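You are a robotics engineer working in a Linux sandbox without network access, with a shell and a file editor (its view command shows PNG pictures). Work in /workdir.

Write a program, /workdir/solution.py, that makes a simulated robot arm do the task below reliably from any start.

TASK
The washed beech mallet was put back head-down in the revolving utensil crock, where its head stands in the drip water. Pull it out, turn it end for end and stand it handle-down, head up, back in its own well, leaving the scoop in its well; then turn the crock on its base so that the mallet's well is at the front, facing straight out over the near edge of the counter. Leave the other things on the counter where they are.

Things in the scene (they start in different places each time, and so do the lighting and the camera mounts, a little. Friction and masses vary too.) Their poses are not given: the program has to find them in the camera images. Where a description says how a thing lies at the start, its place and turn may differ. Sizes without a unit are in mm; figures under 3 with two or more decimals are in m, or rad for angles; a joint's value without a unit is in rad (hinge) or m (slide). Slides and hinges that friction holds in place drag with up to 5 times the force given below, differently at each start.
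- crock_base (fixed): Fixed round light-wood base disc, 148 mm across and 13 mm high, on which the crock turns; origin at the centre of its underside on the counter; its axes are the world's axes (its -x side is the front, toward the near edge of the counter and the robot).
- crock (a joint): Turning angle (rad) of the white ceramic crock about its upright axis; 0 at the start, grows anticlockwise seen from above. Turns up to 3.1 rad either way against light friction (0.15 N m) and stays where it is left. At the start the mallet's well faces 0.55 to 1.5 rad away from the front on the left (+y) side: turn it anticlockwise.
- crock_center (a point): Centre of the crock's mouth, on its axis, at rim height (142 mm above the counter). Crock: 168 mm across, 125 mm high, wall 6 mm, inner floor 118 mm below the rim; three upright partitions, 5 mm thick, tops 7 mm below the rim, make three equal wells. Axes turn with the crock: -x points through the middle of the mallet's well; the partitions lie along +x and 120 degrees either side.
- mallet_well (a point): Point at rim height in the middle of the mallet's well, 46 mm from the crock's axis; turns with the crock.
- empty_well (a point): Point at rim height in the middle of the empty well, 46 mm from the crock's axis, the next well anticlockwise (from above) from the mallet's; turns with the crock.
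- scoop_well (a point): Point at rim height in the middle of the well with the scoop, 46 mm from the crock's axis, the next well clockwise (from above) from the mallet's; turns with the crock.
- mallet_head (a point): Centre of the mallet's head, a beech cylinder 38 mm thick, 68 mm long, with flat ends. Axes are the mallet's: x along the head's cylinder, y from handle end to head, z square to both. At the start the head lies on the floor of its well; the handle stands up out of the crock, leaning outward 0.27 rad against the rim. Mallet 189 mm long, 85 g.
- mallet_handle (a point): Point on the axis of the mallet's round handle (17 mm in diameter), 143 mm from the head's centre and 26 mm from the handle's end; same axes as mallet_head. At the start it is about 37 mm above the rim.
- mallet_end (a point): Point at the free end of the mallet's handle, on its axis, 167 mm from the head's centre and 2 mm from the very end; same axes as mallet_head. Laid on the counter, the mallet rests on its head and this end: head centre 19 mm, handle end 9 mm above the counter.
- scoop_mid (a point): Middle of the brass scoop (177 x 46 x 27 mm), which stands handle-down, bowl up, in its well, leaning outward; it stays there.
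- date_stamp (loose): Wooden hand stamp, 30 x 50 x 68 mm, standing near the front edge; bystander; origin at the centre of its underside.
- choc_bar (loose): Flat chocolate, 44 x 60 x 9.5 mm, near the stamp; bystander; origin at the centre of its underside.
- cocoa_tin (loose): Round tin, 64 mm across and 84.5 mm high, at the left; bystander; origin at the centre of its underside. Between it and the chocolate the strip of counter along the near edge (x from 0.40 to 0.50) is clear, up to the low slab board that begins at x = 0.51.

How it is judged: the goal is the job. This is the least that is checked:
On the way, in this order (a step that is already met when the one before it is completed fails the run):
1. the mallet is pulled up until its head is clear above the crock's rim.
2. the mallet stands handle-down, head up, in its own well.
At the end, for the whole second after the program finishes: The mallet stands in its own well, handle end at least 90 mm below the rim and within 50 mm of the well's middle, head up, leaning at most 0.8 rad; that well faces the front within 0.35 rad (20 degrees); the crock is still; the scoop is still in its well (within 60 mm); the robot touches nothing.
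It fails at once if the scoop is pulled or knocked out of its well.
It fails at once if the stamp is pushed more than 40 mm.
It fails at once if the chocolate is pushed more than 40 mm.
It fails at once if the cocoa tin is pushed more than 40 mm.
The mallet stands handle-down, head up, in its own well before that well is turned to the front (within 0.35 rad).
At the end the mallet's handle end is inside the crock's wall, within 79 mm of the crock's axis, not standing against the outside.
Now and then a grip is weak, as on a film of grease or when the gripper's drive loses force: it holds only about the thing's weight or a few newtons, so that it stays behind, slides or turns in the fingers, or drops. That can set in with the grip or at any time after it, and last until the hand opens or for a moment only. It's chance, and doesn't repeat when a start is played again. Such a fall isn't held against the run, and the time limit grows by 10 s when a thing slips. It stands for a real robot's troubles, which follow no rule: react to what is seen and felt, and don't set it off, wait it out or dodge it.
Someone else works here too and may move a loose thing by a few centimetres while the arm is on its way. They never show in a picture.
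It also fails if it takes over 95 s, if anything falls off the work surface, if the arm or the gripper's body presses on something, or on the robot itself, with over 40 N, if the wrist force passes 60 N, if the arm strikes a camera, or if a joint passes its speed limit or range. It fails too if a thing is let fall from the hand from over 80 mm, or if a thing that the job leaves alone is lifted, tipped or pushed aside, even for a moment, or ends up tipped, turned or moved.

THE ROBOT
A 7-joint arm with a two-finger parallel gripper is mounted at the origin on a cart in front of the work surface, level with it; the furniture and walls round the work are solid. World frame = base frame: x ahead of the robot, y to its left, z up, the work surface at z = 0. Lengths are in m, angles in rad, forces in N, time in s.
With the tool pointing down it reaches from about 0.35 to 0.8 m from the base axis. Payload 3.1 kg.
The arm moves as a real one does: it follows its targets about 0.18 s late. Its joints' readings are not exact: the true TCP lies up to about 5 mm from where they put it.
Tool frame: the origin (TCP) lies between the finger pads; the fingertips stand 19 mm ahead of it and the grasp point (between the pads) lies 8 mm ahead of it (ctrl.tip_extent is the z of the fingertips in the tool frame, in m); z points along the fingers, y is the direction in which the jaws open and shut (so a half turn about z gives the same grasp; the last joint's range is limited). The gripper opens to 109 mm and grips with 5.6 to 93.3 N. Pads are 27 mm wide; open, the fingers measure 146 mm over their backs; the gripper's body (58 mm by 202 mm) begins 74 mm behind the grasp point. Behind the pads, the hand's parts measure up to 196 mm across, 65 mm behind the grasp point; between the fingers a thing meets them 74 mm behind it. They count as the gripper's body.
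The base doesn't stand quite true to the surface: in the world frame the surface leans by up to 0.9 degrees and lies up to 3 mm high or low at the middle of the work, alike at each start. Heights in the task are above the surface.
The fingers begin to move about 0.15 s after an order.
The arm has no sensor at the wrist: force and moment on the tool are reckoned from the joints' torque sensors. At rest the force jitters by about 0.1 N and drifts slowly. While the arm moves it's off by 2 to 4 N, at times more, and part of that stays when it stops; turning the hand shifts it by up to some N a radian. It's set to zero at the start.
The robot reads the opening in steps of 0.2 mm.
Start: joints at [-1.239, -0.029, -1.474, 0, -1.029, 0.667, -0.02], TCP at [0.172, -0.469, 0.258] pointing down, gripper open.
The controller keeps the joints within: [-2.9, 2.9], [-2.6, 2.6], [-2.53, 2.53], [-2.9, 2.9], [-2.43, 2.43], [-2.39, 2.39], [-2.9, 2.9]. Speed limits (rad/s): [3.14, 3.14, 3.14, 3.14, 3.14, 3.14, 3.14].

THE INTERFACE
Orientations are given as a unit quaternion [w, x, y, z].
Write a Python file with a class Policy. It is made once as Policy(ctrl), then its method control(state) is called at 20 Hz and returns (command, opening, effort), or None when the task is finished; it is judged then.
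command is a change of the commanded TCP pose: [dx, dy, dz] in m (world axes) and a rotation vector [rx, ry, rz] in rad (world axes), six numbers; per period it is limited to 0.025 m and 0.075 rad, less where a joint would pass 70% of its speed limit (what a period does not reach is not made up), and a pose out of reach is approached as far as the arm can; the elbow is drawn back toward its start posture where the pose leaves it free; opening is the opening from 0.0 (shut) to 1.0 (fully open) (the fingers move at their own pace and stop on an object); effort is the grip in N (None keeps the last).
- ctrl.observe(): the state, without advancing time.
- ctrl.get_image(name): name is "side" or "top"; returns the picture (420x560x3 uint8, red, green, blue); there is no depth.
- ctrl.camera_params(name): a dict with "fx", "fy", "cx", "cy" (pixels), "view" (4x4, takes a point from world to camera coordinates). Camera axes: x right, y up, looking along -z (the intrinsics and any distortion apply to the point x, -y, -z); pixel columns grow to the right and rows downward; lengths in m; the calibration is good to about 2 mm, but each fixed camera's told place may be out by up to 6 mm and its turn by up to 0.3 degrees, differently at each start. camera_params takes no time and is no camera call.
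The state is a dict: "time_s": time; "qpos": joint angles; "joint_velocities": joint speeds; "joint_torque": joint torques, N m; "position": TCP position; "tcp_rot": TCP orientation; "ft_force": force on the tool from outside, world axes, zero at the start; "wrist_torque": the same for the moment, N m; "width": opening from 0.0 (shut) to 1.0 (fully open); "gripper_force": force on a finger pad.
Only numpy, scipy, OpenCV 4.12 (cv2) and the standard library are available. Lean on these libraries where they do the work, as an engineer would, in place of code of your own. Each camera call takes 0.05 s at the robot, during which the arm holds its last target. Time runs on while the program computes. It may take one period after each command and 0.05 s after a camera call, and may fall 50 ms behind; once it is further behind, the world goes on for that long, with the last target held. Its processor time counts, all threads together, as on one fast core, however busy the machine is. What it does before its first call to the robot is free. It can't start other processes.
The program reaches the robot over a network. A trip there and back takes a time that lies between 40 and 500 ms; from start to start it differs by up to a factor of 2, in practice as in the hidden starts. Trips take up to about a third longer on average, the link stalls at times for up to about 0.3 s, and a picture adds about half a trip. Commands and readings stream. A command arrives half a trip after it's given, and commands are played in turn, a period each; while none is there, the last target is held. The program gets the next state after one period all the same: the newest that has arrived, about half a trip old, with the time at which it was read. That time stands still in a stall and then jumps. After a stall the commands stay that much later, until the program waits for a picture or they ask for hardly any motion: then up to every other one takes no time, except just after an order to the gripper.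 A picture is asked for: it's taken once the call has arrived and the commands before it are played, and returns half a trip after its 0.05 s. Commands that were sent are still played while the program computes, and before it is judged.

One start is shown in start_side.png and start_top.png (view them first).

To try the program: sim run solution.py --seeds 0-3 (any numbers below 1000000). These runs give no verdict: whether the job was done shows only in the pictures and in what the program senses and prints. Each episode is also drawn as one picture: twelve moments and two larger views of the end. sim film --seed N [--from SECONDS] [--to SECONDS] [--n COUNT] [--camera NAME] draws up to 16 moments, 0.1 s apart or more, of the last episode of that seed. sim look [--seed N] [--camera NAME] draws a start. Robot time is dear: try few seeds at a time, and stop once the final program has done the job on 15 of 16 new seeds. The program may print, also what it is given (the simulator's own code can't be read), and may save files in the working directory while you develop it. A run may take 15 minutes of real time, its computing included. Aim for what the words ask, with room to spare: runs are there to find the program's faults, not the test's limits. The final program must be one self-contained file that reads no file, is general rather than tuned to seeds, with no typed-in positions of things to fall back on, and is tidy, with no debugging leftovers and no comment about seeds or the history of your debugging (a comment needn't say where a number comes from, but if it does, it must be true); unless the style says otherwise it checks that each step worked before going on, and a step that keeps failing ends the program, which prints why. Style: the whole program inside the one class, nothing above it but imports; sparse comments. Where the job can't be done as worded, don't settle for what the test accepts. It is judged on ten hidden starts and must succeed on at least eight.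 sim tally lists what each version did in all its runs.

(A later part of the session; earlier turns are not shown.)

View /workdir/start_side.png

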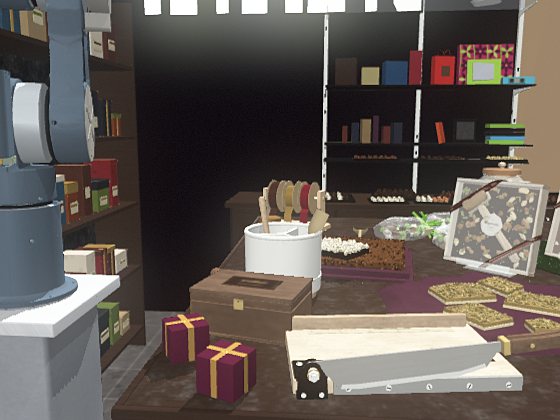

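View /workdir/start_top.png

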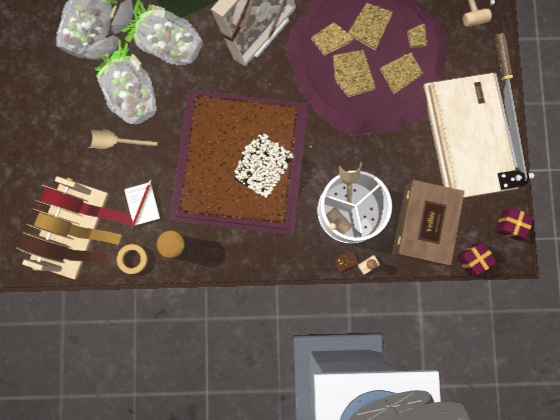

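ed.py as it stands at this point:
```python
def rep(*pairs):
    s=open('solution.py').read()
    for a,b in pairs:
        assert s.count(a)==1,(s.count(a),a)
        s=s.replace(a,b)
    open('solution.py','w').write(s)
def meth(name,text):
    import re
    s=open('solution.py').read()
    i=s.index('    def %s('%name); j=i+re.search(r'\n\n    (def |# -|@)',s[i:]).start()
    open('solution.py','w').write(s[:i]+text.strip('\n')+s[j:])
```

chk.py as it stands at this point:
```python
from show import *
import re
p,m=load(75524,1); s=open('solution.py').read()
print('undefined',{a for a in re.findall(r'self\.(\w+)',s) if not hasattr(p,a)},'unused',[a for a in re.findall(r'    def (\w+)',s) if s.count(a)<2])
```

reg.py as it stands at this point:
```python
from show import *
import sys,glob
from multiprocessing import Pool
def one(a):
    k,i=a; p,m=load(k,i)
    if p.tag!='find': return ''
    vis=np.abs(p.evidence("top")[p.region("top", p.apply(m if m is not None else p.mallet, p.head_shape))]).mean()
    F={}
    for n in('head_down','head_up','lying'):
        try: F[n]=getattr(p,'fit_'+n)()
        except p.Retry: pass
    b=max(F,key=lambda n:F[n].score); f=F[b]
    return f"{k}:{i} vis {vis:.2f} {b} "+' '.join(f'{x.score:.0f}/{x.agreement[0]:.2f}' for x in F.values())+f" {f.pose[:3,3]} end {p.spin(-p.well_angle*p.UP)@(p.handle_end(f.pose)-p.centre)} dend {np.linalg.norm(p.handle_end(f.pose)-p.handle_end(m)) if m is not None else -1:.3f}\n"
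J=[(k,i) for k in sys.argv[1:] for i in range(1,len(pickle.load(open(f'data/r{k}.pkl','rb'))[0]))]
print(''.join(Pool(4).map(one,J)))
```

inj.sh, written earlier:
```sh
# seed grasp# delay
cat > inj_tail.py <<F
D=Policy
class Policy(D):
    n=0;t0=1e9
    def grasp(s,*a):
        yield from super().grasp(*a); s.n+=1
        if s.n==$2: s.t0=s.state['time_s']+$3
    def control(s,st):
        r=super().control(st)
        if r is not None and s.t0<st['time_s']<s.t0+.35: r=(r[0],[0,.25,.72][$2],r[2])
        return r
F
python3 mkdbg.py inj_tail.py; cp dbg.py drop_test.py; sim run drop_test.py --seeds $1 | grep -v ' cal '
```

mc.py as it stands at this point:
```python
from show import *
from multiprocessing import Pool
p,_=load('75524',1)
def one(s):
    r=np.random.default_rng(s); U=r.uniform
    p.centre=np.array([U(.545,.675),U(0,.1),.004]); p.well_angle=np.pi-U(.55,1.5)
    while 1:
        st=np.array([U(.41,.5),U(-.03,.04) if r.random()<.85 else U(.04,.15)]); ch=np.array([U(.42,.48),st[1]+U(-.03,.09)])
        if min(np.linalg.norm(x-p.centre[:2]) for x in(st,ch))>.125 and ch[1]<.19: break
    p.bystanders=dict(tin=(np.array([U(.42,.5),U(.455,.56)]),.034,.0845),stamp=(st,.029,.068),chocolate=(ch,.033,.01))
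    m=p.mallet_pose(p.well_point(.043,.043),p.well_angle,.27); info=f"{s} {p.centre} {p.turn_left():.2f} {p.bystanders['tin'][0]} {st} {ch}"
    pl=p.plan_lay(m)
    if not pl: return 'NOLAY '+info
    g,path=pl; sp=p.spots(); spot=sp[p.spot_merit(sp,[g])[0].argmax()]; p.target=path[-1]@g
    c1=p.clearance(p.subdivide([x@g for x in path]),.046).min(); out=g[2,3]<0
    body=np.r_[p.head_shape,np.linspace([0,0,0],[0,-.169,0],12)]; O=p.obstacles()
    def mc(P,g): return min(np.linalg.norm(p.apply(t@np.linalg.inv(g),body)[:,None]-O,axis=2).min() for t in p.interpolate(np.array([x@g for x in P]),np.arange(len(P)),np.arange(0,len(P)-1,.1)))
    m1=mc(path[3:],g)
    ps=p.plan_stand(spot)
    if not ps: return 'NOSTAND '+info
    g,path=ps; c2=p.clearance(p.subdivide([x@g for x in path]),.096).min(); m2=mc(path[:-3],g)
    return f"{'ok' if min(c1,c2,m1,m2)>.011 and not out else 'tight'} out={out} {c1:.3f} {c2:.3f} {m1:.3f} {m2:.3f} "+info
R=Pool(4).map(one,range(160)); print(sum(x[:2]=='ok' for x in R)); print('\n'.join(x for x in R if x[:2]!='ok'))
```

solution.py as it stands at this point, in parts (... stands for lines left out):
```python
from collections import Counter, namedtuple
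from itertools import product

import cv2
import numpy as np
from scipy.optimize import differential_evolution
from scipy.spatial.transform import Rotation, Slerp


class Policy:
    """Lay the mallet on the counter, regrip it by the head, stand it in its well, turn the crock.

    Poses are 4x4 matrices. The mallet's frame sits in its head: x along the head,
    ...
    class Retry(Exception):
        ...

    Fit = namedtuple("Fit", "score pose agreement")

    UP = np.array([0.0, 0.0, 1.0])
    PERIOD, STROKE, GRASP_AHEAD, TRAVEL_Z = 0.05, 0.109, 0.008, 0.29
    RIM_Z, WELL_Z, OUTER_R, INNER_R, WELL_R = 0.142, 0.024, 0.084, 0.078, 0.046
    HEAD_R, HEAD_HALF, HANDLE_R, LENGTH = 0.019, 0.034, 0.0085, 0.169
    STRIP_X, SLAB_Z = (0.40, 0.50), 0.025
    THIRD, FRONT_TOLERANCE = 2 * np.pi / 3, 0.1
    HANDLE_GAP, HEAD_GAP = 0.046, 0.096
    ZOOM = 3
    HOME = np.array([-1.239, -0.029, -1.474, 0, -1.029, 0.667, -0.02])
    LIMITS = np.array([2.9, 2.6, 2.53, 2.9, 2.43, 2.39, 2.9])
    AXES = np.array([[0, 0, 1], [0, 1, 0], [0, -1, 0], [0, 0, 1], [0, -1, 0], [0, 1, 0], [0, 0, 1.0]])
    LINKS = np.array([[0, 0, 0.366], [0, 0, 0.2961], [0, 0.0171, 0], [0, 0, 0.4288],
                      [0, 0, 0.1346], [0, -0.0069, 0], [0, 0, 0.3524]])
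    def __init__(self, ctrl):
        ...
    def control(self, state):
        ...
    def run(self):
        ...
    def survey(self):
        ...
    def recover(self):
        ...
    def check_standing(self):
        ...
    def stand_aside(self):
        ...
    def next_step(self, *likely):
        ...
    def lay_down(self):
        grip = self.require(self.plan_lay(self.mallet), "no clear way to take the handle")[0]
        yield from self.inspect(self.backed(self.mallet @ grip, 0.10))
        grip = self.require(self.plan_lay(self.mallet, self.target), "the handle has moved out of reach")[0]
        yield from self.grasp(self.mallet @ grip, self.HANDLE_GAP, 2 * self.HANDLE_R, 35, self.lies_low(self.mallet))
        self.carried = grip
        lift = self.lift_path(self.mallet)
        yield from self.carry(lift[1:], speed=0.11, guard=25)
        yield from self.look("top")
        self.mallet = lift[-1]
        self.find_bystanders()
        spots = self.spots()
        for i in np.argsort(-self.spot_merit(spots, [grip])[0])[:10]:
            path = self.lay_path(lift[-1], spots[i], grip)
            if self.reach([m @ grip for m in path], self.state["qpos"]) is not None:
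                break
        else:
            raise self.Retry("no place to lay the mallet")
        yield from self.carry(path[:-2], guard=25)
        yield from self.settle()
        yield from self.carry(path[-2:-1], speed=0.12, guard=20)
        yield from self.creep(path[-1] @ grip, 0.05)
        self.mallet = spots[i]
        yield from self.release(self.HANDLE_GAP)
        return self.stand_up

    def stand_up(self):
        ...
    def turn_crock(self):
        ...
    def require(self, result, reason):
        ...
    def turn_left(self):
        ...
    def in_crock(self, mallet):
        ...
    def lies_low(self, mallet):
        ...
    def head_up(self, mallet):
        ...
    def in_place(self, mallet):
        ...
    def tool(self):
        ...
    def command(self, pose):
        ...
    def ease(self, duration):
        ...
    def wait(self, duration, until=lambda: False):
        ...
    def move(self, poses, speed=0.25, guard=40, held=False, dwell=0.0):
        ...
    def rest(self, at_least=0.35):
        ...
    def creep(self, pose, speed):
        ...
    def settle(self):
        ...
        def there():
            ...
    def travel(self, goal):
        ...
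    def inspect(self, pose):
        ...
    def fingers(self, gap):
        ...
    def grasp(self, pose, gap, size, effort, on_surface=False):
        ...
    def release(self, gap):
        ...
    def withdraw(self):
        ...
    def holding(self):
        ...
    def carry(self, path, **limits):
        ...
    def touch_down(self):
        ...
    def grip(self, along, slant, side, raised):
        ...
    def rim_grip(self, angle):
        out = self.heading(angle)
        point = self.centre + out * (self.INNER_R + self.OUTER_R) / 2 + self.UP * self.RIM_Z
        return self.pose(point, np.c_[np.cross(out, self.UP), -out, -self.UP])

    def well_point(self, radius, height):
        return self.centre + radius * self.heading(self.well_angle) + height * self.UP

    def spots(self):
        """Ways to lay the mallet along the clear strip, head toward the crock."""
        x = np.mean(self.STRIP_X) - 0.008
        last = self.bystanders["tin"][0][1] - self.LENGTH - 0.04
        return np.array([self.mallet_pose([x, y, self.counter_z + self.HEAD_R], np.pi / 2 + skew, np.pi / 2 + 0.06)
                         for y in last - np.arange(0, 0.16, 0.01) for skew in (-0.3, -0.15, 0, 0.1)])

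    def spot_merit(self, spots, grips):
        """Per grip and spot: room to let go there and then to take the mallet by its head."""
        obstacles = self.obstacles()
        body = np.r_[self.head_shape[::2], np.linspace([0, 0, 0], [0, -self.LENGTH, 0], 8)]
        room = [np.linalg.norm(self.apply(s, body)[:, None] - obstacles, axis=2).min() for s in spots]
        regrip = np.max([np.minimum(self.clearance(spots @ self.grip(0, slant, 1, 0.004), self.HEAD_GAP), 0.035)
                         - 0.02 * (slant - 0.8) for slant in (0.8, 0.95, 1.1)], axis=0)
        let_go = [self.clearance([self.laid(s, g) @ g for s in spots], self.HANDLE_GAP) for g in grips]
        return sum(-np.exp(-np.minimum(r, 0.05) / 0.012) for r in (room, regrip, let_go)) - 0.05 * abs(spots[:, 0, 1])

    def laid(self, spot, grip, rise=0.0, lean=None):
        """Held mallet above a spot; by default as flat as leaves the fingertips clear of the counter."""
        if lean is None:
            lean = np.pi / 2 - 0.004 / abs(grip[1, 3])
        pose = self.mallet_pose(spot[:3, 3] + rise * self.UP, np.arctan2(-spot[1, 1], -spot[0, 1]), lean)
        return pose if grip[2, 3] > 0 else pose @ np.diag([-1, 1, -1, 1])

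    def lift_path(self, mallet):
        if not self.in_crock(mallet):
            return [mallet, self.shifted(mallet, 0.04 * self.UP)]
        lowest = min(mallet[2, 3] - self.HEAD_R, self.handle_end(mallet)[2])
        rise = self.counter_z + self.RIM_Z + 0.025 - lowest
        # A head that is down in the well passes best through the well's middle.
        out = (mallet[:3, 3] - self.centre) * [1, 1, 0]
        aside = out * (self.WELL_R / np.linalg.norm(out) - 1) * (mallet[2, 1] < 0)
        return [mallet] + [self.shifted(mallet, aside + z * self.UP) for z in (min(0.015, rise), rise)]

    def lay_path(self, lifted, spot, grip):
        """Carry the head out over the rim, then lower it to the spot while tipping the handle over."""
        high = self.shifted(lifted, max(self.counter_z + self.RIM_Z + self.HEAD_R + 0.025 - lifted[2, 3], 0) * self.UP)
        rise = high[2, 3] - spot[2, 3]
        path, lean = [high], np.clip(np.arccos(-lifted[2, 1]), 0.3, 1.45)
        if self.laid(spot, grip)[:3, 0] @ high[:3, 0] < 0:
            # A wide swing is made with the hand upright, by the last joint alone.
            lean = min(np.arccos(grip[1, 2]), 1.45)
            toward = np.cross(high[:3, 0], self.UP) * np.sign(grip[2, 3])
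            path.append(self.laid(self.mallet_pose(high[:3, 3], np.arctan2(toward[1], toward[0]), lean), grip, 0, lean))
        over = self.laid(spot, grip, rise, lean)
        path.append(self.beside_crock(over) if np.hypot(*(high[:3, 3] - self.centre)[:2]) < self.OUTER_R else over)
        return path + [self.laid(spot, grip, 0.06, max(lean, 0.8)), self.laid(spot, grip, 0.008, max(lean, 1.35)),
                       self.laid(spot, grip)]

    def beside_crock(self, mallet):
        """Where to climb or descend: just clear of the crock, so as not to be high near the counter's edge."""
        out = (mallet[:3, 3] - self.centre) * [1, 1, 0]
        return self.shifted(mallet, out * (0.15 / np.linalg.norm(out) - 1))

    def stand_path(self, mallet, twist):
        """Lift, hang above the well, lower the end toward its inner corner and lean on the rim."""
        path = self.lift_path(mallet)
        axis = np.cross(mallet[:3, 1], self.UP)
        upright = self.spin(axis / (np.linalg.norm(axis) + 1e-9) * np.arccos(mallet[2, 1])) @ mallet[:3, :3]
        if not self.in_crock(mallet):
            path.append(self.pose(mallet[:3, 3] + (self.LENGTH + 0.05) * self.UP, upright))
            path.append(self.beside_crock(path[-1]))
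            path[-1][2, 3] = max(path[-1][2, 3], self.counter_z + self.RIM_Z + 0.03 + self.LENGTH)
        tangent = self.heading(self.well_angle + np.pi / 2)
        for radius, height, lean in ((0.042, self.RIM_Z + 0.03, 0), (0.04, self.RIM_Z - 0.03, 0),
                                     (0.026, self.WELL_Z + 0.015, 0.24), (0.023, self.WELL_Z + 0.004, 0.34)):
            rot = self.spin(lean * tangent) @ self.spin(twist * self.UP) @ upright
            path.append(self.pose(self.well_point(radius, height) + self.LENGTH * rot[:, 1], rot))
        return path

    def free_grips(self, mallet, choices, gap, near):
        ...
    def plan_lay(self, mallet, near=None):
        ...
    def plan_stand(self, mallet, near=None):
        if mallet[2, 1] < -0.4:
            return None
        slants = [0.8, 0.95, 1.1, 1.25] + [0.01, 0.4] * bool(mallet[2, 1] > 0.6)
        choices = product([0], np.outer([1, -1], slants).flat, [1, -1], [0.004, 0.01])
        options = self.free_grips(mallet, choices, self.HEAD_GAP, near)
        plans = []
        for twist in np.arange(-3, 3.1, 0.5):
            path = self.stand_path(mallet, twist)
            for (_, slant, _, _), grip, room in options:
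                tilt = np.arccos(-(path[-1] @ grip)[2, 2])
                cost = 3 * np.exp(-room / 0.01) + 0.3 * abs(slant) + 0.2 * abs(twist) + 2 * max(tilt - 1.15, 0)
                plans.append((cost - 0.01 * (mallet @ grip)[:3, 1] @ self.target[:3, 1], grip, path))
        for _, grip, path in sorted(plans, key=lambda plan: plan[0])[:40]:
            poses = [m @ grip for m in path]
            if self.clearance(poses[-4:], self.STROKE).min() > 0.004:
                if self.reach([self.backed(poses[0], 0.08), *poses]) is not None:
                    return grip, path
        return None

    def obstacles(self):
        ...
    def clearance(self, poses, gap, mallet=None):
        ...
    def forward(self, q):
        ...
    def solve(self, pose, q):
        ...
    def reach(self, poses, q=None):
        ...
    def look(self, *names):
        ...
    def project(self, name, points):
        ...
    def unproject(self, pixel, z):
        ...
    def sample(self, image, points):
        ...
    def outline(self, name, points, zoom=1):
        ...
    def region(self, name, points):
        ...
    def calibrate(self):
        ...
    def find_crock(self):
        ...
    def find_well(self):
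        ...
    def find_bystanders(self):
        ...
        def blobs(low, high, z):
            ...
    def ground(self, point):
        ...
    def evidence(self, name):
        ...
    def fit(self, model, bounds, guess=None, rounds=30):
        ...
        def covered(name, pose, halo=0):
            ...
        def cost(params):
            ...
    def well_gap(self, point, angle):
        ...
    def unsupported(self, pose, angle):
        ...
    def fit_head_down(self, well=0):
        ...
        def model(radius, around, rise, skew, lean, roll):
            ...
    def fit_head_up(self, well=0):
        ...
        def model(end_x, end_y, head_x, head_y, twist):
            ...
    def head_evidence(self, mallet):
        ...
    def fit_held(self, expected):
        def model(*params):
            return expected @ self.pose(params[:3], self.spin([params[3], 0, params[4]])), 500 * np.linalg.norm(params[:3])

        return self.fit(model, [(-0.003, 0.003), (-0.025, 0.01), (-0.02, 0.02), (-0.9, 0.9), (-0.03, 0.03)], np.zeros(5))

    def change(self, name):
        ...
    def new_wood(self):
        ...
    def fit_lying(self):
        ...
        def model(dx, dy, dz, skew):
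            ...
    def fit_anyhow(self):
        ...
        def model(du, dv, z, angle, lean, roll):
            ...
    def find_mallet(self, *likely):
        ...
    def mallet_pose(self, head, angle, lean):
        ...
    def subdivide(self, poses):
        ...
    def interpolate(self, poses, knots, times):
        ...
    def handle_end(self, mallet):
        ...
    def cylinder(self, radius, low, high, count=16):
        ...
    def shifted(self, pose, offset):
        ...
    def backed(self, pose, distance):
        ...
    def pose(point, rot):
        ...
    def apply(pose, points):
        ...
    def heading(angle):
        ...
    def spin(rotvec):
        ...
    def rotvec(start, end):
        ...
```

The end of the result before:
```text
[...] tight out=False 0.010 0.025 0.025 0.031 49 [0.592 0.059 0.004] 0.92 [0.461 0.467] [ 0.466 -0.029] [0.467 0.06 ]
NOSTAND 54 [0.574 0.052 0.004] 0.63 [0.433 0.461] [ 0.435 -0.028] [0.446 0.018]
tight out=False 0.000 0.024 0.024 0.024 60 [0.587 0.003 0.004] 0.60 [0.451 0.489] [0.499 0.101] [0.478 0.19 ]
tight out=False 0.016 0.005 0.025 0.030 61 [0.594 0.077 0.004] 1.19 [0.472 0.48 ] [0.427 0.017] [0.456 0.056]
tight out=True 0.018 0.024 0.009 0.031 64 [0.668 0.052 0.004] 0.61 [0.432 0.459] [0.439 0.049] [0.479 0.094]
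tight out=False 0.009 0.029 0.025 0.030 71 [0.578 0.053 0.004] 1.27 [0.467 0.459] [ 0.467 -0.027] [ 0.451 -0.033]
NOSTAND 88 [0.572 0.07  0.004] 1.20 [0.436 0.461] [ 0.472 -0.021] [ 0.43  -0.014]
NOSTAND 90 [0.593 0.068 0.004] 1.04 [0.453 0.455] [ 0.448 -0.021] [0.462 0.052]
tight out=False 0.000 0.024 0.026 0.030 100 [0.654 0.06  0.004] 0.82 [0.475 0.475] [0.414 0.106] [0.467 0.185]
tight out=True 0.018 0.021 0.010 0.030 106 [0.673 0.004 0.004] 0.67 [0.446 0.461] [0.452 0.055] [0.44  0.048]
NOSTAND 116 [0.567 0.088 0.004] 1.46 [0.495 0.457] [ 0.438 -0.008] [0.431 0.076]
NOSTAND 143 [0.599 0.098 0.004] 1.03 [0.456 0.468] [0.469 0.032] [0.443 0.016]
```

```bash
cd /workdir; python3 - <<'E'
from ed import *
meth('spots','''
    def spots(self):
        """Ways to lay the mallet along the clear strip, head toward the crock, fingers off the slab."""
        last = self.bystanders["tin"][0][1] - self.LENGTH - 0.04
        places = product(self.STRIP_X + np.array([0.03, 0.042, 0.06]), last - np.arange(0, 0.16, 0.0125))
        spots = [self.mallet_pose([x, y, self.counter_z + self.HEAD_R], np.pi / 2 + skew, np.pi / 2 + 0.06)
                 for x, y in places for skew in (-0.45, -0.3, -0.15, 0, 0.15, 0.3)]
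        fingers = np.array([[0.07, 0, 0], [-0.07, 0, 0], [0.042, -0.135, 0], [-0.042, -0.135, 0]])
        return np.array([spot for spot in spots if self.handle_end(spot)[0] > self.STRIP_X + 0.005
                         and all(self.ground(p) == self.counter_z for p in self.apply(spot, fingers))])
''')
meth('spot_merit','''
    def spot_merit(self, spots, grips):
        """Per grip and spot: room for the mallet, room to let go, and room to take it by its head."""
        body = np.r_[self.head_shape[::2], np.linspace([0, 0, 0], [0, -self.LENGTH, 0], 8)]
        room = KDTree(self.obstacles()).query([self.apply(s, body) for s in spots])[0].min(axis=1)
        regrip = np.max([self.clearance(spots @ self.grip(0, slant, 1, 0.004), self.HEAD_GAP).clip(0, 0.035) * (1.8 - slant)
                         for slant in self.HEAD_SLANTS], axis=0)
        let_go = np.array([self.clearance([self.laid(s, g) @ g for s in spots], self.HANDLE_GAP) for g in grips])
        crowding = np.exp(-room / 0.008) + np.exp(-regrip / 0.012) + 1.5 * np.exp(-let_go.clip(0, 0.05) / 0.012)
        return -crowding - 0.08 * abs(spots[:, 0, 1]) - 3 * abs(spots[:, 0, 3] - self.STRIP_X - 0.048)
''')
rep(("from scipy.spatial.transform","from scipy.spatial import KDTree\nfrom scipy.spatial.transform"),
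("STRIP_X, SLAB_Z = (0.40, 0.50), 0.025","STRIP_X, SLAB_Z = 0.40, 0.025"),
("    ZOOM = 3\n","    HEAD_SLANTS = [0.8, 0.95, 1.1, 1.25, 1.4]\n    ZOOM = 3\n"),
("slants = [0.8, 0.95, 1.1, 1.25] +","slants = self.HEAD_SLANTS +"),
("key=lambda plan: plan[0])[:40]:","key=lambda plan: plan[0]):"),
("if self.clearance(poses[-4:], self.STROKE).min() > 0.004:","if self.clearance(self.subdivide(poses[1:]), self.STROKE).min() > 0.004:"),
("""            path.append(self.pose(mallet[:3, 3] + (self.LENGTH + 0.05) * self.UP, upright))""","""            middle = (mallet[:3, 3] + self.handle_end(mallet)) / 2
            path.append(self.pose(middle + (self.LENGTH + 0.055) * self.UP, upright))"""),
("return [mallet, self.shifted(mallet, 0.04 * self.UP)]","return [mallet, self.shifted(mallet, 0.025 * self.UP)]"),
)
E
python3 chk.py; time OMP_NUM_THREADS=1 python3 mc.py
```

```text
undefined set() unused ['__init__']
151
tight out=False 0.017 0.004 0.025 0.031 1 [0.612 0.095 0.004] 0.69 [0.464 0.458] [ 0.495 -0.   ] [0.47  0.019]
NOSTAND 12 [0.578 0.095 0.004] 0.73 [0.492 0.545] [ 0.426 -0.014] [ 0.46 -0.03]
NOSTAND 19 [0.6   0.093 0.004] 0.81 [0.445 0.551] [0.415 0.02 ] [0.467 0.055]
tight out=False 0.017 0.005 0.010 0.010 60 [0.587 0.003 0.004] 0.60 [0.451 0.489] [0.499 0.101] [0.478 0.19 ]
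tight out=True 0.018 0.024 0.009 0.030 64 [0.668 0.052 0.004] 0.61 [0.432 0.459] [0.439 0.049] [0.479 0.094]
tight out=False 0.017 0.006 0.010 0.010 100 [0.654 0.06  0.004] 0.82 [0.475 0.475] [0.414 0.106] [0.467 0.185]
NOSTAND 109 [0.616 0.084 0.004] 1.26 [0.463 0.56 ] [ 0.44  -0.016] [0.429 0.014]
NOSTAND 116 [0.567 0.088 0.004] 1.46 [0.495 0.457] [ 0.438 -0.008] [0.431 0.076]
tight out=False 0.016 0.009 0.025 0.030 143 [0.599 0.098 0.004] 1.03 [0.456 0.468] [0.469 0.032] [0.443 0.016]

real	0m54.169s
user	3m1.443s
sys	0m0.473s
```

```bash
cd /workdir; sed '$d' mc.py > mc0.py; cat >> mc0.py <<'E'
for s in(12,19,109,116):
    one(s); m=p.mallet_pose(p.well_point(.043,.043),p.well_angle,.27); g,_=p.plan_lay(m); sp=p.spots(); spot=sp[p.spot_merit(sp,[g])[0].argmax()]; print(s,spot[:3,3],spot[:3,1],len(sp))
    from itertools import product
    for c,g,r in p.free_grips(spot,product([0],p.HEAD_SLANTS,[1],[.004,.01]),.096,None):
        o=[]
        for t in (-3,-2,-1,-.5,0,1,2):
            P=[x@g for x in p.stand_path(spot,t)]; P=[p.backed(P[0],.08)]+P
            o.append((t,round(float(p.clearance(p.subdivide(P[2:]),.109).min()),3),sum(p.reach(P[:k]) is not None for k in range(1,len(P)+1))))
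        print(' ',c[1],round(r,3),o)
E
python3 mc0.py
```

```text
12 [0.43  0.274 0.023] [-0.434 -0.899  0.06 ] 88
  1.4 0.039 [(-3, 0.027, 3), (-2, 0.012, 3), (-1, 0.017, 3), (-0.5, 0.012, 3), (0, 0.018, 3), (1, 0.029, 3), (2, 0.027, 3)]
  1.25 0.031 [(-3, 0.025, 3), (-2, 0.022, 3), (-1, 0.026, 3), (-0.5, 0.023, 3), (0, 0.025, 3), (1, 0.028, 3), (2, 0.026, 3)]
  1.1 0.027 [(-3, 0.024, 3), (-2, 0.028, 3), (-1, 0.025, 3), (-0.5, 0.024, 3), (0, 0.025, 3), (1, 0.027, 3), (2, 0.025, 3)]
  0.95 0.026 [(-3, 0.024, 0), (-2, 0.026, 0), (-1, 0.024, 0), (-0.5, 0.024, 0), (0, 0.025, 0), (1, 0.026, 0), (2, 0.024, 0)]
  0.8 0.026 [(-3, 0.025, 0), (-2, 0.026, 0), (-1, 0.025, 0), (-0.5, 0.024, 0), (0, 0.024, 0), (1, 0.025, 0), (2, 0.025, 0)]
19 [0.43  0.255 0.023] [-0.434 -0.899  0.06 ] 88
  1.4 0.042 [(-3, 0.026, 3), (-2, 0.013, 3), (-1, 0.016, 3), (-0.5, 0.011, 3), (0, 0.024, 3), (1, 0.029, 3), (2, 0.027, 3)]
  1.25 0.039 [(-3, 0.025, 3), (-2, 0.023, 3), (-1, 0.025, 3), (-0.5, 0.022, 3), (0, 0.026, 3), (1, 0.029, 3), (2, 0.026, 3)]
  1.1 0.038 [(-3, 0.025, 3), (-2, 0.029, 3), (-1, 0.025, 3), (-0.5, 0.025, 3), (0, 0.025, 3), (1, 0.027, 3), (2, 0.025, 3)]
  0.95 0.038 [(-3, 0.024, 0), (-2, 0.029, 0), (-1, 0.025, 0), (-0.5, 0.025, 0), (0, 0.024, 0), (1, 0.026, 0), (2, 0.024, 0)]
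  0.8 0.038 [(-3, 0.024, 0), (-2, 0.03, 0), (-1, 0.025, 0), (-0.5, 0.024, 0), (0, 0.024, 0), (1, 0.026, 0), (2, 0.024, 0)]
109 [0.442 0.276 0.023] [-0.295 -0.954  0.06 ] 89
  1.4 0.067 [(-3, 0.017, 3), (-2, 0.017, 3), (-1, 0.012, 3), (-0.5, 0.026, 3), (0, 0.028, 3), (1, 0.029, 3), (2, 0.027, 3)]
  1.25 0.056 [(-3, 0.026, 3), (-2, 0.026, 3), (-1, 0.022, 3), (-0.5, 0.025, 3), (0, 0.026, 3), (1, 0.027, 3), (2, 0.026, 3)]
  1.1 0.047 [(-3, 0.026, 3), (-2, 0.025, 3), (-1, 0.024, 3), (-0.5, 0.025, 3), (0, 0.026, 3), (1, 0.026, 3), (2, 0.024, 3)]
  0.95 0.04 [(-3, 0.026, 3), (-2, 0.025, 3), (-1, 0.024, 3), (-0.5, 0.024, 3), (0, 0.025, 3), (1, 0.025, 3), (2, 0.024, 3)]
  0.8 0.038 [(-3, 0.026, 3), (-2, 0.026, 3), (-1, 0.025, 3), (-0.5, 0.024, 3), (0, 0.024, 3), (1, 0.025, 3), (2, 0.024, 3)]
116 [0.442 0.173 0.023] [-0.    -0.998  0.06 ] 92
```

```bash
cd /workdir; python3 - <<'E'
from ed import *
meth('beside_crock','''
    def beside_crock(self, mallet, within=0.15):
        """Where to climb or descend: just clear of the crock, so as not to be high near the counter's edge."""
        out = (mallet[:3, 3] - self.centre) * [1, 1, 0]
        distance = np.linalg.norm(out)
        return self.shifted(mallet, out * (np.clip(distance, 0.15, within) / distance - 1))
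''')
rep(("path.append(self.pose(middle + (self.LENGTH + 0.055) * self.UP, upright))","path.append(self.beside_crock(self.pose(middle + (self.LENGTH + 0.065) * self.UP, upright), 0.21))"))
E
OMP_NUM_THREADS=1 python3 mc.py;  bash inj.sh 10 1 1.9 | grep -v fit_
```

```text
152
tight out=False 0.017 0.005 0.025 0.031 1 [0.612 0.095 0.004] 0.69 [0.464 0.458] [ 0.495 -0.   ] [0.47  0.019]
NOSTAND 12 [0.578 0.095 0.004] 0.73 [0.492 0.545] [ 0.426 -0.014] [ 0.46 -0.03]
NOSTAND 19 [0.6   0.093 0.004] 0.81 [0.445 0.551] [0.415 0.02 ] [0.467 0.055]
tight out=False 0.017 0.005 0.010 0.010 60 [0.587 0.003 0.004] 0.60 [0.451 0.489] [0.499 0.101] [0.478 0.19 ]
tight out=True 0.018 0.024 0.009 0.030 64 [0.668 0.052 0.004] 0.61 [0.432 0.459] [0.439 0.049] [0.479 0.094]
tight out=False 0.017 0.006 0.010 0.010 100 [0.654 0.06  0.004] 0.82 [0.475 0.475] [0.414 0.106] [0.467 0.185]
NOSTAND 116 [0.567 0.088 0.004] 1.46 [0.495 0.457] [ 0.438 -0.008] [0.431 0.076]
tight out=False 0.016 0.006 0.025 0.030 143 [0.599 0.098 0.004] 1.03 [0.456 0.468] [0.469 0.032] [0.443 0.016]
seed 10: ran (76.45 s, 10.43 s of it while the program computed)
  peaks (forces smoothed over 0.04 s; joint_speed as a share of its limit): {'wrist_N': 12.17, 'joint_speed': 0.43}
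  printed:
    0.0 found; crock [0.65  0.037 0.009] 0.84 end [0.089 0.003 0.206]
    6.1 found; crock [0.651 0.037 0.006] 0.84 end [0.09  0.001 0.205]
    11.1 grasped 16.3 35 [2.  0.5 0.9] [-0.13  0.78 -0.82  0.41 -0.75  1.25 -2.36]
    14.5 s: lay_down failed: the mallet slipped from the fingers.
    15.0 release 0.4 [ 3.6  1.  -1. ] [-0.17  0.56 -0.83  0.52 -0.85  1.25 -2.08]
    19.4 found; crock [0.651 0.037 0.006] 0.84 end [-0.001  0.006  0.208]
    25.2 found; crock [0.654 0.035 0.008] 0.84 end [0.007 0.006 0.224]
    33.7 grasped 16.3 35 [-2.4 -2.4  0.1] [ 0.66  0.55 -1.36 -0.94 -0.88  0.75  2.01]
    43.1 release 16.1 [ 4.9 -1.9  0.6] [ 0.9   0.79 -1.04 -0.27 -0.77  0.91 -0.64]
    47.0 found; crock [0.65  0.035 0.003] 0.84 end [ 0.404 -0.082  0.003]
    51.1 grasped 67.6 25 [ 4.4 -1.9 -0.4] [-0.22  0.19 -2.    0.74 -0.89  0.34 -2.13]
    54.8 held [ 0.    -0.     0.002] [ 0.068 -0.     0.   ]
    58.8 release 67.6 [ 3.  -2.4  2.9] [ 0.72  0.72 -1.14 -0.84 -0.85  1.   -0.74]
    63.2 found; crock [0.652 0.034 0.007] 0.83 end [ 0.03  -0.     0.024]
    68.6 grasped 4.4 20 [ 1.5  1.4 -0.1] [-0.08  0.4  -1.25  0.   -0.81  0.68  0.23]
    71.0 release 4.6 [ 0.8  1.4 11.3] [-0.07  0.6  -1.01  0.   -0.73  0.81 -0.59]
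    73.7 found; crock [0.652 0.034 0.007] 0.03 end [0.026 0.008 0.024]
    Done: mallet head up, its well +0.03 rad from the front.
    log 44696
seed 10 drawn, picture: /workdir/pics/film_35_10.png
1 run
```

```bash
cd /workdir; python3 - <<'E'
from ed import *
s=open('solution.py').read(); i=s.index("        spots = self.spots()\n        for i in"); j=s.index("        yield from self.carry(path[:-2]")
open('solution.py','w').write(s[:i]+'        spot, path = self.require(self.choose_spot(lift[-1], grip, self.state["qpos"]), "no place to lay the mallet")\n'+s[j:])
rep(("self.mallet = spots[i]","self.mallet = spot"),("(-0.45, -0.3, -0.15, 0, 0.15, 0.3)","(-0.3, -0.15, 0, 0.15, 0.3)"),
("    def laid(self,",'''    def choose_spot(self, lifted, grip, q):
        """The roomiest spot in reach, if possible one from which the mallet can be stood up at once."""
        spots, plans = self.spots(), []
        for spot in spots[np.argsort(-self.spot_merit(spots, [grip])[0])[:15]]:
            path = self.lay_path(lifted, spot, grip)
            poses = [m @ grip for m in path]
            if self.clearance(poses, self.HANDLE_GAP).min() > 0.004 and self.reach(poses, q) is not None:
                plans.append((spot, path))
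                if len(plans) <= 4 and self.plan_stand(spot):
                    return plans[-1]
        return plans[0] if plans else None

    def laid(self,'''))
E
sed -i 's/g,path=pl; sp=p.spots(); spot=sp\[p.spot_merit(sp,\[g\])\[0\].argmax()\];/g,path=pl; spot,p2=p.choose_spot(path[2],g,p.reach([x@g for x in path[:3]])); path=path[:3]+p2;/' mc.py; python3 chk.py; OMP_NUM_THREADS=1 python3 mc.py; cat solution.py | sed -n 1,330p; awk 'length>120' solution.py
```

```text
undefined set() unused ['__init__']
154
tight out=False 0.017 0.005 0.025 0.031 1 [0.612 0.095 0.004] 0.69 [0.464 0.458] [ 0.495 -0.   ] [0.47  0.019]
tight out=False 0.017 0.005 0.010 0.010 60 [0.587 0.003 0.004] 0.60 [0.451 0.489] [0.499 0.101] [0.478 0.19 ]
tight out=True 0.018 0.024 0.009 0.030 64 [0.668 0.052 0.004] 0.61 [0.432 0.459] [0.439 0.049] [0.479 0.094]
tight out=False 0.017 0.006 0.010 0.010 100 [0.654 0.06  0.004] 0.82 [0.475 0.475] [0.414 0.106] [0.467 0.185]
NOSTAND 116 [0.567 0.088 0.004] 1.46 [0.495 0.457] [ 0.438 -0.008] [0.431 0.076]
tight out=False 0.016 0.006 0.025 0.030 143 [0.599 0.098 0.004] 1.03 [0.456 0.468] [0.469 0.032] [0.443 0.016]
from collections import Counter, namedtuple
from itertools import product

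import cv2
import numpy as np
from scipy.optimize import differential_evolution
from scipy.spatial import KDTree
from scipy.spatial.transform import Rotation, Slerp


class Policy:
    """Lay the mallet on the counter, regrip it by the head, stand it in its well, turn the crock.

    Poses are 4x4 matrices. The mallet's frame sits in its head: x along the head,
    y from the handle's end to the head.
    """

    class Retry(Exception):
        pass

    Fit = namedtuple("Fit", "score pose agreement")

    UP = np.array([0.0, 0.0, 1.0])
    PERIOD, STROKE, GRASP_AHEAD, TRAVEL_Z = 0.05, 0.109, 0.008, 0.29
    RIM_Z, WELL_Z, OUTER_R, INNER_R, WELL_R = 0.142, 0.024, 0.084, 0.078, 0.046
    HEAD_R, HEAD_HALF, HANDLE_R, LENGTH = 0.019, 0.034, 0.0085, 0.169
    STRIP_X, SLAB_Z = 0.40, 0.025
    THIRD, FRONT_TOLERANCE = 2 * np.pi / 3, 0.1
    HANDLE_GAP, HEAD_GAP = 0.046, 0.096
    HEAD_SLANTS = [0.8, 0.95, 1.1, 1.25, 1.4]
    ZOOM = 3
    HOME = np.array([-1.239, -0.029, -1.474, 0, -1.029, 0.667, -0.02])
    LIMITS = np.array([2.9, 2.6, 2.53, 2.9, 2.43, 2.39, 2.9])
    AXES = np.array([[0, 0, 1], [0, 1, 0], [0, -1, 0], [0, 0, 1], [0, -1, 0], [0, 1, 0], [0, 0, 1.0]])
    LINKS = np.array([[0, 0, 0.366], [0, 0, 0.2961], [0, 0.0171, 0], [0, 0, 0.4288],
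                      [0, 0, 0.1346], [0, -0.0069, 0], [0, 0, 0.3524]])

    def __init__(self, ctrl):
        cv2.setNumThreads(1)
        self.ctrl = ctrl
        self.head_shape = self.cylinder(self.HEAD_R, -self.HEAD_HALF, self.HEAD_HALF)[:, [2, 0, 1]]
        self.handle_shape = self.cylinder(self.HANDLE_R, -self.LENGTH, 0, 8)[:, [0, 2, 1]]
        self.cameras = {name: dict(ctrl.camera_params(name)) for name in ("top", "side")}
        self.state = ctrl.observe()
        self.target = self.forward(self.HOME)[0]
        self.opening, self.effort, self.gripped_width = 1.0, 30.0, 0.0
        self.images, self.background, self.bystanders = {}, {}, {}
        self.counter_z = 0.0
        self.centre = self.well_angle = self.slab = self.mallet = None
        self.carried, self.route = None, []
        self.script = self.run()

    def control(self, state):
        self.state = state
        return next(self.script, None)

    # ---- the job ----

    def run(self):
        tries, trouble = Counter(), "the mallet does not stay in place"
        step = self.survey
        while step:
            name = step.__name__
            tries[name] += 1
            if tries[name] > (5 if step == self.recover else 4):
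                print(f"Giving up: {name} keeps failing: {trouble}.")
                return
            try:
                step = yield from step()
            except self.Retry as error:
                trouble = str(error)
                print(f"{self.state['time_s']:.1f} s: {name} failed: {trouble}.")
                step = self.survey if self.mallet is None else self.recover
        print(f"Done: mallet head up, its well {self.turn_left():+.2f} rad from the front.")

    def survey(self):
        yield from self.look()
        self.background = dict(self.images)
        self.find_crock()
        self.find_bystanders()
        self.mallet = self.find_mallet(self.fit_head_down)
        return self.lay_down

    def recover(self):
        yield from self.withdraw()
        yield from self.stand_aside()
        return self.next_step()

    def check_standing(self):
        yield from self.stand_aside()
        return self.next_step(self.fit_head_up, self.fit_head_down)

    def stand_aside(self):
        yield from self.travel(self.shifted(self.rim_grip(1.5 * np.pi), [0, -0.04, 0.15]))
        yield from self.look()
        self.find_well()

    def next_step(self, *likely):
        self.mallet = self.find_mallet(*likely)
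        self.find_bystanders()
        if self.in_place(self.mallet):
            return None if abs(self.turn_left()) < self.FRONT_TOLERANCE else self.turn_crock
        return self.stand_up if self.plan_stand(self.mallet) else self.lay_down

    def lay_down(self):
        grip = self.require(self.plan_lay(self.mallet), "no clear way to take the handle")[0]
        yield from self.inspect(self.backed(self.mallet @ grip, 0.10))
        grip = self.require(self.plan_lay(self.mallet, self.target), "the handle has moved out of reach")[0]
        yield from self.grasp(self.mallet @ grip, self.HANDLE_GAP, 2 * self.HANDLE_R, 35, self.lies_low(self.mallet))
        self.carried = grip
        lift = self.lift_path(self.mallet)
        yield from self.carry(lift[1:], speed=0.11, guard=25)
        yield from self.look("top")
        self.mallet = lift[-1]
        self.find_bystanders()
        spot, path = self.require(self.choose_spot(lift[-1], grip, self.state["qpos"]), "no place to lay the mallet")
        yield from self.carry(path[:-2], guard=25)
        yield from self.settle()
        yield from self.carry(path[-2:-1], speed=0.12, guard=20)
        yield from self.creep(path[-1] @ grip, 0.05)
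        self.mallet = spot
        yield from self.release(self.HANDLE_GAP)
        return self.stand_up

    def stand_up(self):
        grip = self.require(self.plan_stand(self.mallet), "no clear way to take the head")[0]
        yield from self.inspect(self.backed(self.mallet @ grip, 0.08))
        grip, path = self.require(self.plan_stand(self.mallet, self.target), "the head has moved out of reach")
        yield from self.grasp(self.mallet @ grip, self.HEAD_GAP, 2 * self.HEAD_HALF, 25)
        self.carried = grip
        yield from self.carry(path[1:-3], speed=0.2, guard=30)
        yield from self.settle()
        yield from self.look()
        self.calibrate()
        _, held, agreement = self.fit_held(self.tool() @ np.linalg.inv(grip))
        self.require(max(agreement) > 0.3, "the mallet is not seen in the hand")
        self.carried = np.linalg.inv(held) @ self.tool()
        yield from self.carry(path[-4:-3])
        yield from self.carry(path[-3:-1], speed=0.09, guard=15)
        yield from self.creep(path[-1] @ self.carried, 0.03)
        self.mallet = path[-1]
        yield from self.release(self.STROKE)
        return self.check_standing

    def turn_crock(self):
        turn = self.turn_left()
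        arc = [self.rim_grip(self.well_angle + self.THIRD + a) for a in np.linspace(0, turn, 25)]
        self.opening = 0.04 / self.STROKE
        yield from self.travel(self.backed(arc[0], 0.11))
        yield from self.grasp(arc[0], 0.04, self.OUTER_R - self.INNER_R, 20)
        yield from self.move(arc[1:], speed=0.04, guard=35)
        yield from self.rest(0.5)
        self.well_angle += turn / 2
        yield from self.release(0.04)
        yield from self.stand_aside()
        self.require(abs(self.turn_left()) < self.FRONT_TOLERANCE, "the well is not at the front")
        return self.next_step(self.fit_head_up, self.fit_head_down)

    def require(self, result, reason):
        if not result:
            raise self.Retry(reason)
        return result

    def turn_left(self):
        return np.pi - self.well_angle

    def in_crock(self, mallet):
        low = min(mallet[:3, 3], self.handle_end(mallet), key=lambda p: p[2]) - self.centre
        return np.hypot(*low[:2]) < self.OUTER_R and low[2] < self.RIM_Z - 0.01

    def lies_low(self, mallet):
        return max(mallet[2, 3], self.handle_end(mallet)[2]) < self.counter_z + 0.06

    def head_up(self, mallet):
        return self.in_crock(mallet) and mallet[2, 1] > np.cos(0.75)

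    def in_place(self, mallet):
        end = self.handle_end(mallet) - self.well_point(self.WELL_R, self.WELL_Z)
        return self.head_up(mallet) and np.hypot(*end[:2]) < 0.044 and end[2] < 0.015

    # ---- motion ----

    def tool(self):
        rot = Rotation.from_quat(np.roll(self.state["tcp_rot"], -1))
        return self.pose(self.state["position"], rot.as_matrix())

    def command(self, pose):
        step = np.r_[pose[:3, 3] - self.target[:3, 3], self.rotvec(self.target, pose)]
        self.target = pose
        return step, self.opening, self.effort

    def ease(self, duration):
        t = np.linspace(0, 1, int(duration / self.PERIOD) + 2)[1:]
        return t * t * (3 - 2 * t)

    def wait(self, duration, until=lambda: False):
        for _ in range(round(duration / self.PERIOD)):
            if until():
                return
            yield self.command(self.target)

    def move(self, poses, speed=0.25, guard=40, held=False, dwell=0.0):
        """Pass through the poses; stop on a force above guard, or when what is held is lost."""
        poses = self.subdivide([self.target, *poses])
        q, knots = self.state["qpos"], [0.0]
        q = self.solve(self.target, q)[0]
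        for a, b in zip(poses, poses[1:]):
            before, q = q, self.solve(b, q)[0]
            knots.append(knots[-1] + max(np.linalg.norm((b - a)[:3, 3]) / speed, np.linalg.norm(self.rotvec(a, b)) / 0.9,
                                         np.abs(q - before).max() / 1.0, 1e-4))
        times = knots[-1] * np.r_[self.ease(knots[-1] + 0.15), np.ones(round(dwell / self.PERIOD))]
        unloaded = self.state["ft_force"].copy()
        trail = [self.tool()]
        for pose in self.interpolate(poses, knots, times):
            trail.append(self.tool())
            lost = held and not self.holding()
            if lost or np.linalg.norm(self.state["ft_force"] - unloaded) > guard:
                yield from self.move([trail[max(len(trail) - 4, 0)]], speed=0.4, guard=np.inf)
                raise self.Retry("the mallet slipped from the fingers" if lost else "the hand met resistance")
            yield self.command(pose)

    def rest(self, at_least=0.35):
        ready = self.state["time_s"] + at_least
        yield from self.wait(2, lambda: self.state["time_s"] >= ready
                             and np.abs(self.state["joint_velocities"]).max() < 0.04)

    def creep(self, pose, speed):
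        yield from self.move([pose], speed, guard=14, dwell=0.4)
        yield from self.rest(0)

    def settle(self):
        """Come to rest at the target, making up whatever the controller left out."""
        goal = self.target

        def there():
            actual = self.tool()
            return (np.linalg.norm((goal - actual)[:3, 3]) < 0.0015 and np.linalg.norm(self.rotvec(actual, goal)) < 0.01
                    and np.abs(self.state["joint_velocities"]).max() < 0.05)

        for _ in range(3):
            yield from self.wait(1.6, there)
            if there():
                return
            self.target = self.tool()
            yield from self.move([goal], speed=0.05, guard=20)
        raise self.Retry("the arm does not reach its target")

    def travel(self, goal):
        """Cross over with an empty hand, turning it the way that keeps the joints in range."""
        start, q = self.target, self.state["qpos"]
        end = self.reach([goal])
        self.require(end is not None, "a pose is out of reach")
        shares = np.linspace(0, 1, 9)[1:-1]
        line = [self.pose(start[:3, 3] + s * (goal - start)[:3, 3], self.forward(q + s * (end - q))[0][:3, :3])
                for s in shares]
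        for height in np.linspace(0.12, self.TRAVEL_Z, 5):
            path = [self.shifted(p, self.UP * max(height - p[2, 3], 0)) for p in [start, *line, goal]]
            if self.clearance(path, self.STROKE, self.mallet).min() > 0.03:
                break
        yield from self.move([*path, goal], speed=0.3)
        yield from self.settle()

    def inspect(self, pose):
        """Take a last look at the mallet with the open hand next to it, unless the arm then hides it."""
        self.opening = 1.0
        yield from self.travel(pose)
        yield from self.look()
        uncorrected = self.centre
        self.calibrate()
        self.mallet = self.shifted(self.mallet, self.centre - uncorrected)
        if np.abs(self.head_evidence(self.mallet)).mean() > 0.35:
            if self.in_crock(self.mallet):
                self.mallet = self.find_mallet(self.fit_head_up if self.head_up(self.mallet) else self.fit_head_down)
            else:
                self.mallet = self.find_mallet(self.fit_lying if self.lies_low(self.mallet) else self.fit_anyhow)
        self.find_bystanders()

    def fingers(self, gap):
        self.opening = gap / self.STROKE
        yield from self.wait(1.5, lambda: abs(self.state["width"] - self.opening) < 0.03)

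    def grasp(self, pose, gap, size, effort, on_surface=False):
        yield from self.fingers(gap)
        yield from self.move([self.backed(pose, 0.06)], guard=15)
        yield from self.creep(pose, 0.05)
        if on_surface:
            yield from self.touch_down()
        for _ in range(2):
            self.opening, self.effort = 0.0, effort
            yield from self.wait(1.5, lambda: self.state["width"] * self.STROKE < size + 0.004)
            yield from self.wait(0.4)
            width = self.state["width"] * self.STROKE
            self.require(-0.004 < width - size < 0.006, f"the fingers closed to {1000 * width:.0f} mm")
            if self.state["gripper_force"] > effort / 2:
                self.gripped_width = size
                return
            yield from self.fingers(size + 0.02)
        raise self.Retry("the grip is weak")

    def release(self, gap):
        self.carried, self.route = None, []
        yield from self.fingers(gap)
        yield from self.wait(0.15)
        yield from self.move([self.backed(self.target, 0.06)], speed=0.12, guard=np.inf)

    def withdraw(self):
        """Get clear after a failed step; a mallet still held high goes back the way it came."""
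        yield from self.rest()
        if self.carried is not None and self.holding():
            mallet = self.tool() @ np.linalg.inv(self.carried)
            if min(mallet[2, 3], self.handle_end(mallet)[2]) > self.counter_z + 0.06:
                route, self.route = self.route[::-1], self.route[:1]
                yield from self.move(route, speed=0.12, guard=25)
                yield from self.rest()
        if self.opening == 0:
            yield from self.release(min(self.state["width"] * self.STROKE + 0.035, self.STROKE))
        elif self.target[2, 3] < self.TRAVEL_Z - 0.06:
            yield from self.move([self.backed(self.target, 0.06)], speed=0.12, guard=np.inf)

    def holding(self):
        return self.state["width"] * self.STROKE > self.gripped_width - 0.005

    def carry(self, path, **limits):
        poses = [mallet @ self.carried for mallet in path]
        self.route.append(self.target)
        yield from self.move(poses, held=True, **limits)
        self.route += poses

    def touch_down(self):
        """Sink until the fingertips meet the surface, then ease off it."""
            knots.append(knots[-1] + max(np.linalg.norm((b - a)[:3, 3]) / speed, np.linalg.norm(self.rotvec(a, b)) / 0.9,
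        regrip = np.max([self.clearance(spots @ self.grip(0, slant, 1, 0.004), self.HEAD_GAP).clip(0, 0.035) * (1.8 - slant)
            seen = cv2.resize(np.clip((green - np.maximum(red, blue)) / (green + 20), 0.01, 0.05), None, fx=zoom, fy=zoom)
        line = self.centre + (self.RIM_Z - 0.007) * self.UP + self.heading(spokes) * np.linspace(0.015, 0.072, 20)[:, None]
        left, top, right = (self.sample(white, (line + aside * self.heading(spokes + np.pi / 2)).reshape(len(angles), -1, 3))
            return expected @ self.pose(params[:3], self.spin([params[3], 0, params[4]])), 500 * np.linalg.norm(params[:3])
        return self.fit(model, [(-0.003, 0.003), (-0.025, 0.01), (-0.02, 0.02), (-0.9, 0.9), (-0.03, 0.03)], np.zeros(5))
```

```bash
cd /workdir; python3 - <<'E'
from ed import *
rep(("""        yield from self.move(arc[1:], speed=0.04, guard=35)
        yield from self.rest(0.5)
        self.well_angle += turn / 2
""","""        self.well_angle += turn / 2  # wherever the crock stops, find_well then picks the right well
        yield from self.move(arc[1:], speed=0.04, guard=35)
        yield from self.rest(0.5)
"""),
("""            knots.append(knots[-1] + max(np.linalg.norm((b - a)[:3, 3]) / speed, np.linalg.norm(self.rotvec(a, b)) / 0.9,
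                                         np.abs(q - before).max() / 1.0, 1e-4))""","""            distance, angle = np.linalg.norm((b - a)[:3, 3]), np.linalg.norm(self.rotvec(a, b))
            spans = distance / speed, angle / self.TURN_SPEED, np.abs(q - before).max() / self.JOINT_SPEED
            knots.append(knots[-1] + max(*spans, 1e-4))"""),
("""        q, knots = self.state["qpos"], [0.0]
        q = self.solve(self.target, q)[0]
""","""        q, knots = self.solve(self.target, self.state["qpos"])[0], [0.0]
"""),
("    ZOOM = 3\n","    TURN_SPEED, JOINT_SPEED = 0.9, 1.0\n    ZOOM = 3\n"),
(""".clip(0, 0.035) * (1.8 - slant)
                         for slant""",""".clip(0, 0.035)
                         * (1.8 - slant) for slant"""),
("""            seen = cv2.resize(np.clip((green - np.maximum(red, blue)) / (green + 20), 0.01, 0.05), None, fx=zoom, fy=zoom)""",
"""            greenness = np.clip((green - np.maximum(red, blue)) / (green + 20), 0.01, 0.05)
            seen = cv2.resize(greenness, None, fx=zoom, fy=zoom)"""),
("""        line = self.centre + (self.RIM_Z - 0.007) * self.UP + self.heading(spokes) * np.linspace(0.015, 0.072, 20)[:, None]
""","""        hub = self.centre + (self.RIM_Z - 0.007) * self.UP
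        line = hub + self.heading(spokes) * np.linspace(0.015, 0.072, 20)[:, None]
        across = 0.0055 * self.heading(spokes + np.pi / 2)
"""),
("""(line + aside * self.heading(spokes + np.pi / 2)).reshape(len(angles), -1, 3))
                            for aside in (0.0055, 0, -0.0055))""","""(line + k * across).reshape(len(angles), -1, 3)) for k in (1, 0, -1))"""),
("""            return expected @ self.pose(params[:3], self.spin([params[3], 0, params[4]])), 500 * np.linalg.norm(params[:3])

        return self.fit(model, [(-0.003, 0.003), (-0.025, 0.01), (-0.02, 0.02), (-0.9, 0.9), (-0.03, 0.03)], np.zeros(5))""",
"""            return expected @ self.pose([x, y, z], self.spin([swing, 0, roll])), 500 * np.linalg.norm([x, y, z])

        bounds = [(-0.003, 0.003), (-0.025, 0.01), (-0.02, 0.02), (-0.9, 0.9), (-0.03, 0.03)]
        return self.fit(model, bounds, np.zeros(5))"""),
("        def model(*params):","        def model(x, y, z, swing, roll):"),
("""        print(f"Done: mallet head up, its well {self.turn_left():+.2f} rad from the front.")""",
"""        print(f"Done: mallet head up, leaning {np.arccos(self.mallet[2, 1]):.2f} rad, its end "
              f"{1000 * self.off_middle(self.mallet):.0f} mm from the well's middle, "
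              f"the well {self.turn_left():+.2f} rad from the front.")"""),
("""    def in_place(self, mallet):
        end = self.handle_end(mallet) - self.well_point(self.WELL_R, self.WELL_Z)
        return self.head_up(mallet) and np.hypot(*end[:2]) < 0.044 and end[2] < 0.015""",
"""    def off_middle(self, mallet):
        return np.hypot(*(self.handle_end(mallet) - self.well_point(self.WELL_R, 0))[:2])

    def in_place(self, mallet):
        on_floor = self.handle_end(mallet)[2] < self.counter_z + self.WELL_Z + 0.015
        return self.head_up(mallet) and on_floor and self.off_middle(mallet) < 0.044"""),
)
E
python3 chk.py; OMP_NUM_THREADS=1 python3 reg.py 76876|cut -c1-60; sim run solution.py --seeds 100-103
```

```text
undefined set() unused ['__init__']
76876:1 vis 0.72 head_down 281/0.78 -478/0.75 258/0.53 [0.61
76876:2 vis 0.92 lying -175/-0.85 -1176/-0.82 999/0.92 [0.44
76876:4 vis 0.89 head_up 250/0.45 850/0.82 257/0.47 [0.607 0
76876:5 vis 0.94 head_up 254/0.45 707/0.79 345/0.69 [0.55  0

seed 100: ran (50.28 s, 3.52 s of it while the program computed)
  peaks (forces smoothed over 0.04 s; joint_speed as a share of its limit): {'wrist_N': 7.19, 'joint_speed': 0.42}
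  printed:
    Done: mallet head up, leaning 0.36 rad, its end 18 mm from the well's middle, the well +0.02 rad from the front.
seed 101: ran (50.41 s, 3.89 s of it while the program computed)
  peaks (forces smoothed over 0.04 s; joint_speed as a share of its limit): {'wrist_N': 5.63, 'joint_speed': 0.39}
  printed:
    Done: mallet head up, leaning 0.40 rad, its end 27 mm from the well's middle, the well +0.00 rad from the front.
seed 102: ran (50.21 s, 4.34 s of it while the program computed)
  peaks (forces smoothed over 0.04 s; joint_speed as a share of its limit): {'wrist_N': 12.93, 'joint_speed': 0.42}
  printed:
    Done: mallet head up, leaning 0.33 rad, its end 16 mm from the well's middle, the well +0.03 rad from the front.
seed 103: ran (49.56 s, 3.51 s of it while the program computed)
  peaks (forces smoothed over 0.04 s; joint_speed as a share of its limit): {'wrist_N': 17.14, 'joint_speed': 0.4}
  printed:
    Done: mallet head up, leaning 0.43 rad, its end 29 mm from the well's middle, the well +0.03 rad from the front.
seed 100 drawn, picture: /workdir/pics/film_39_100.png
seed 101 drawn, picture: /workdir/pics/film_39_101.png
seed 102 drawn, picture: /workdir/pics/film_39_102.png
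seed 103 drawn, picture: /workdir/pics/film_39_103.png
4 run
```

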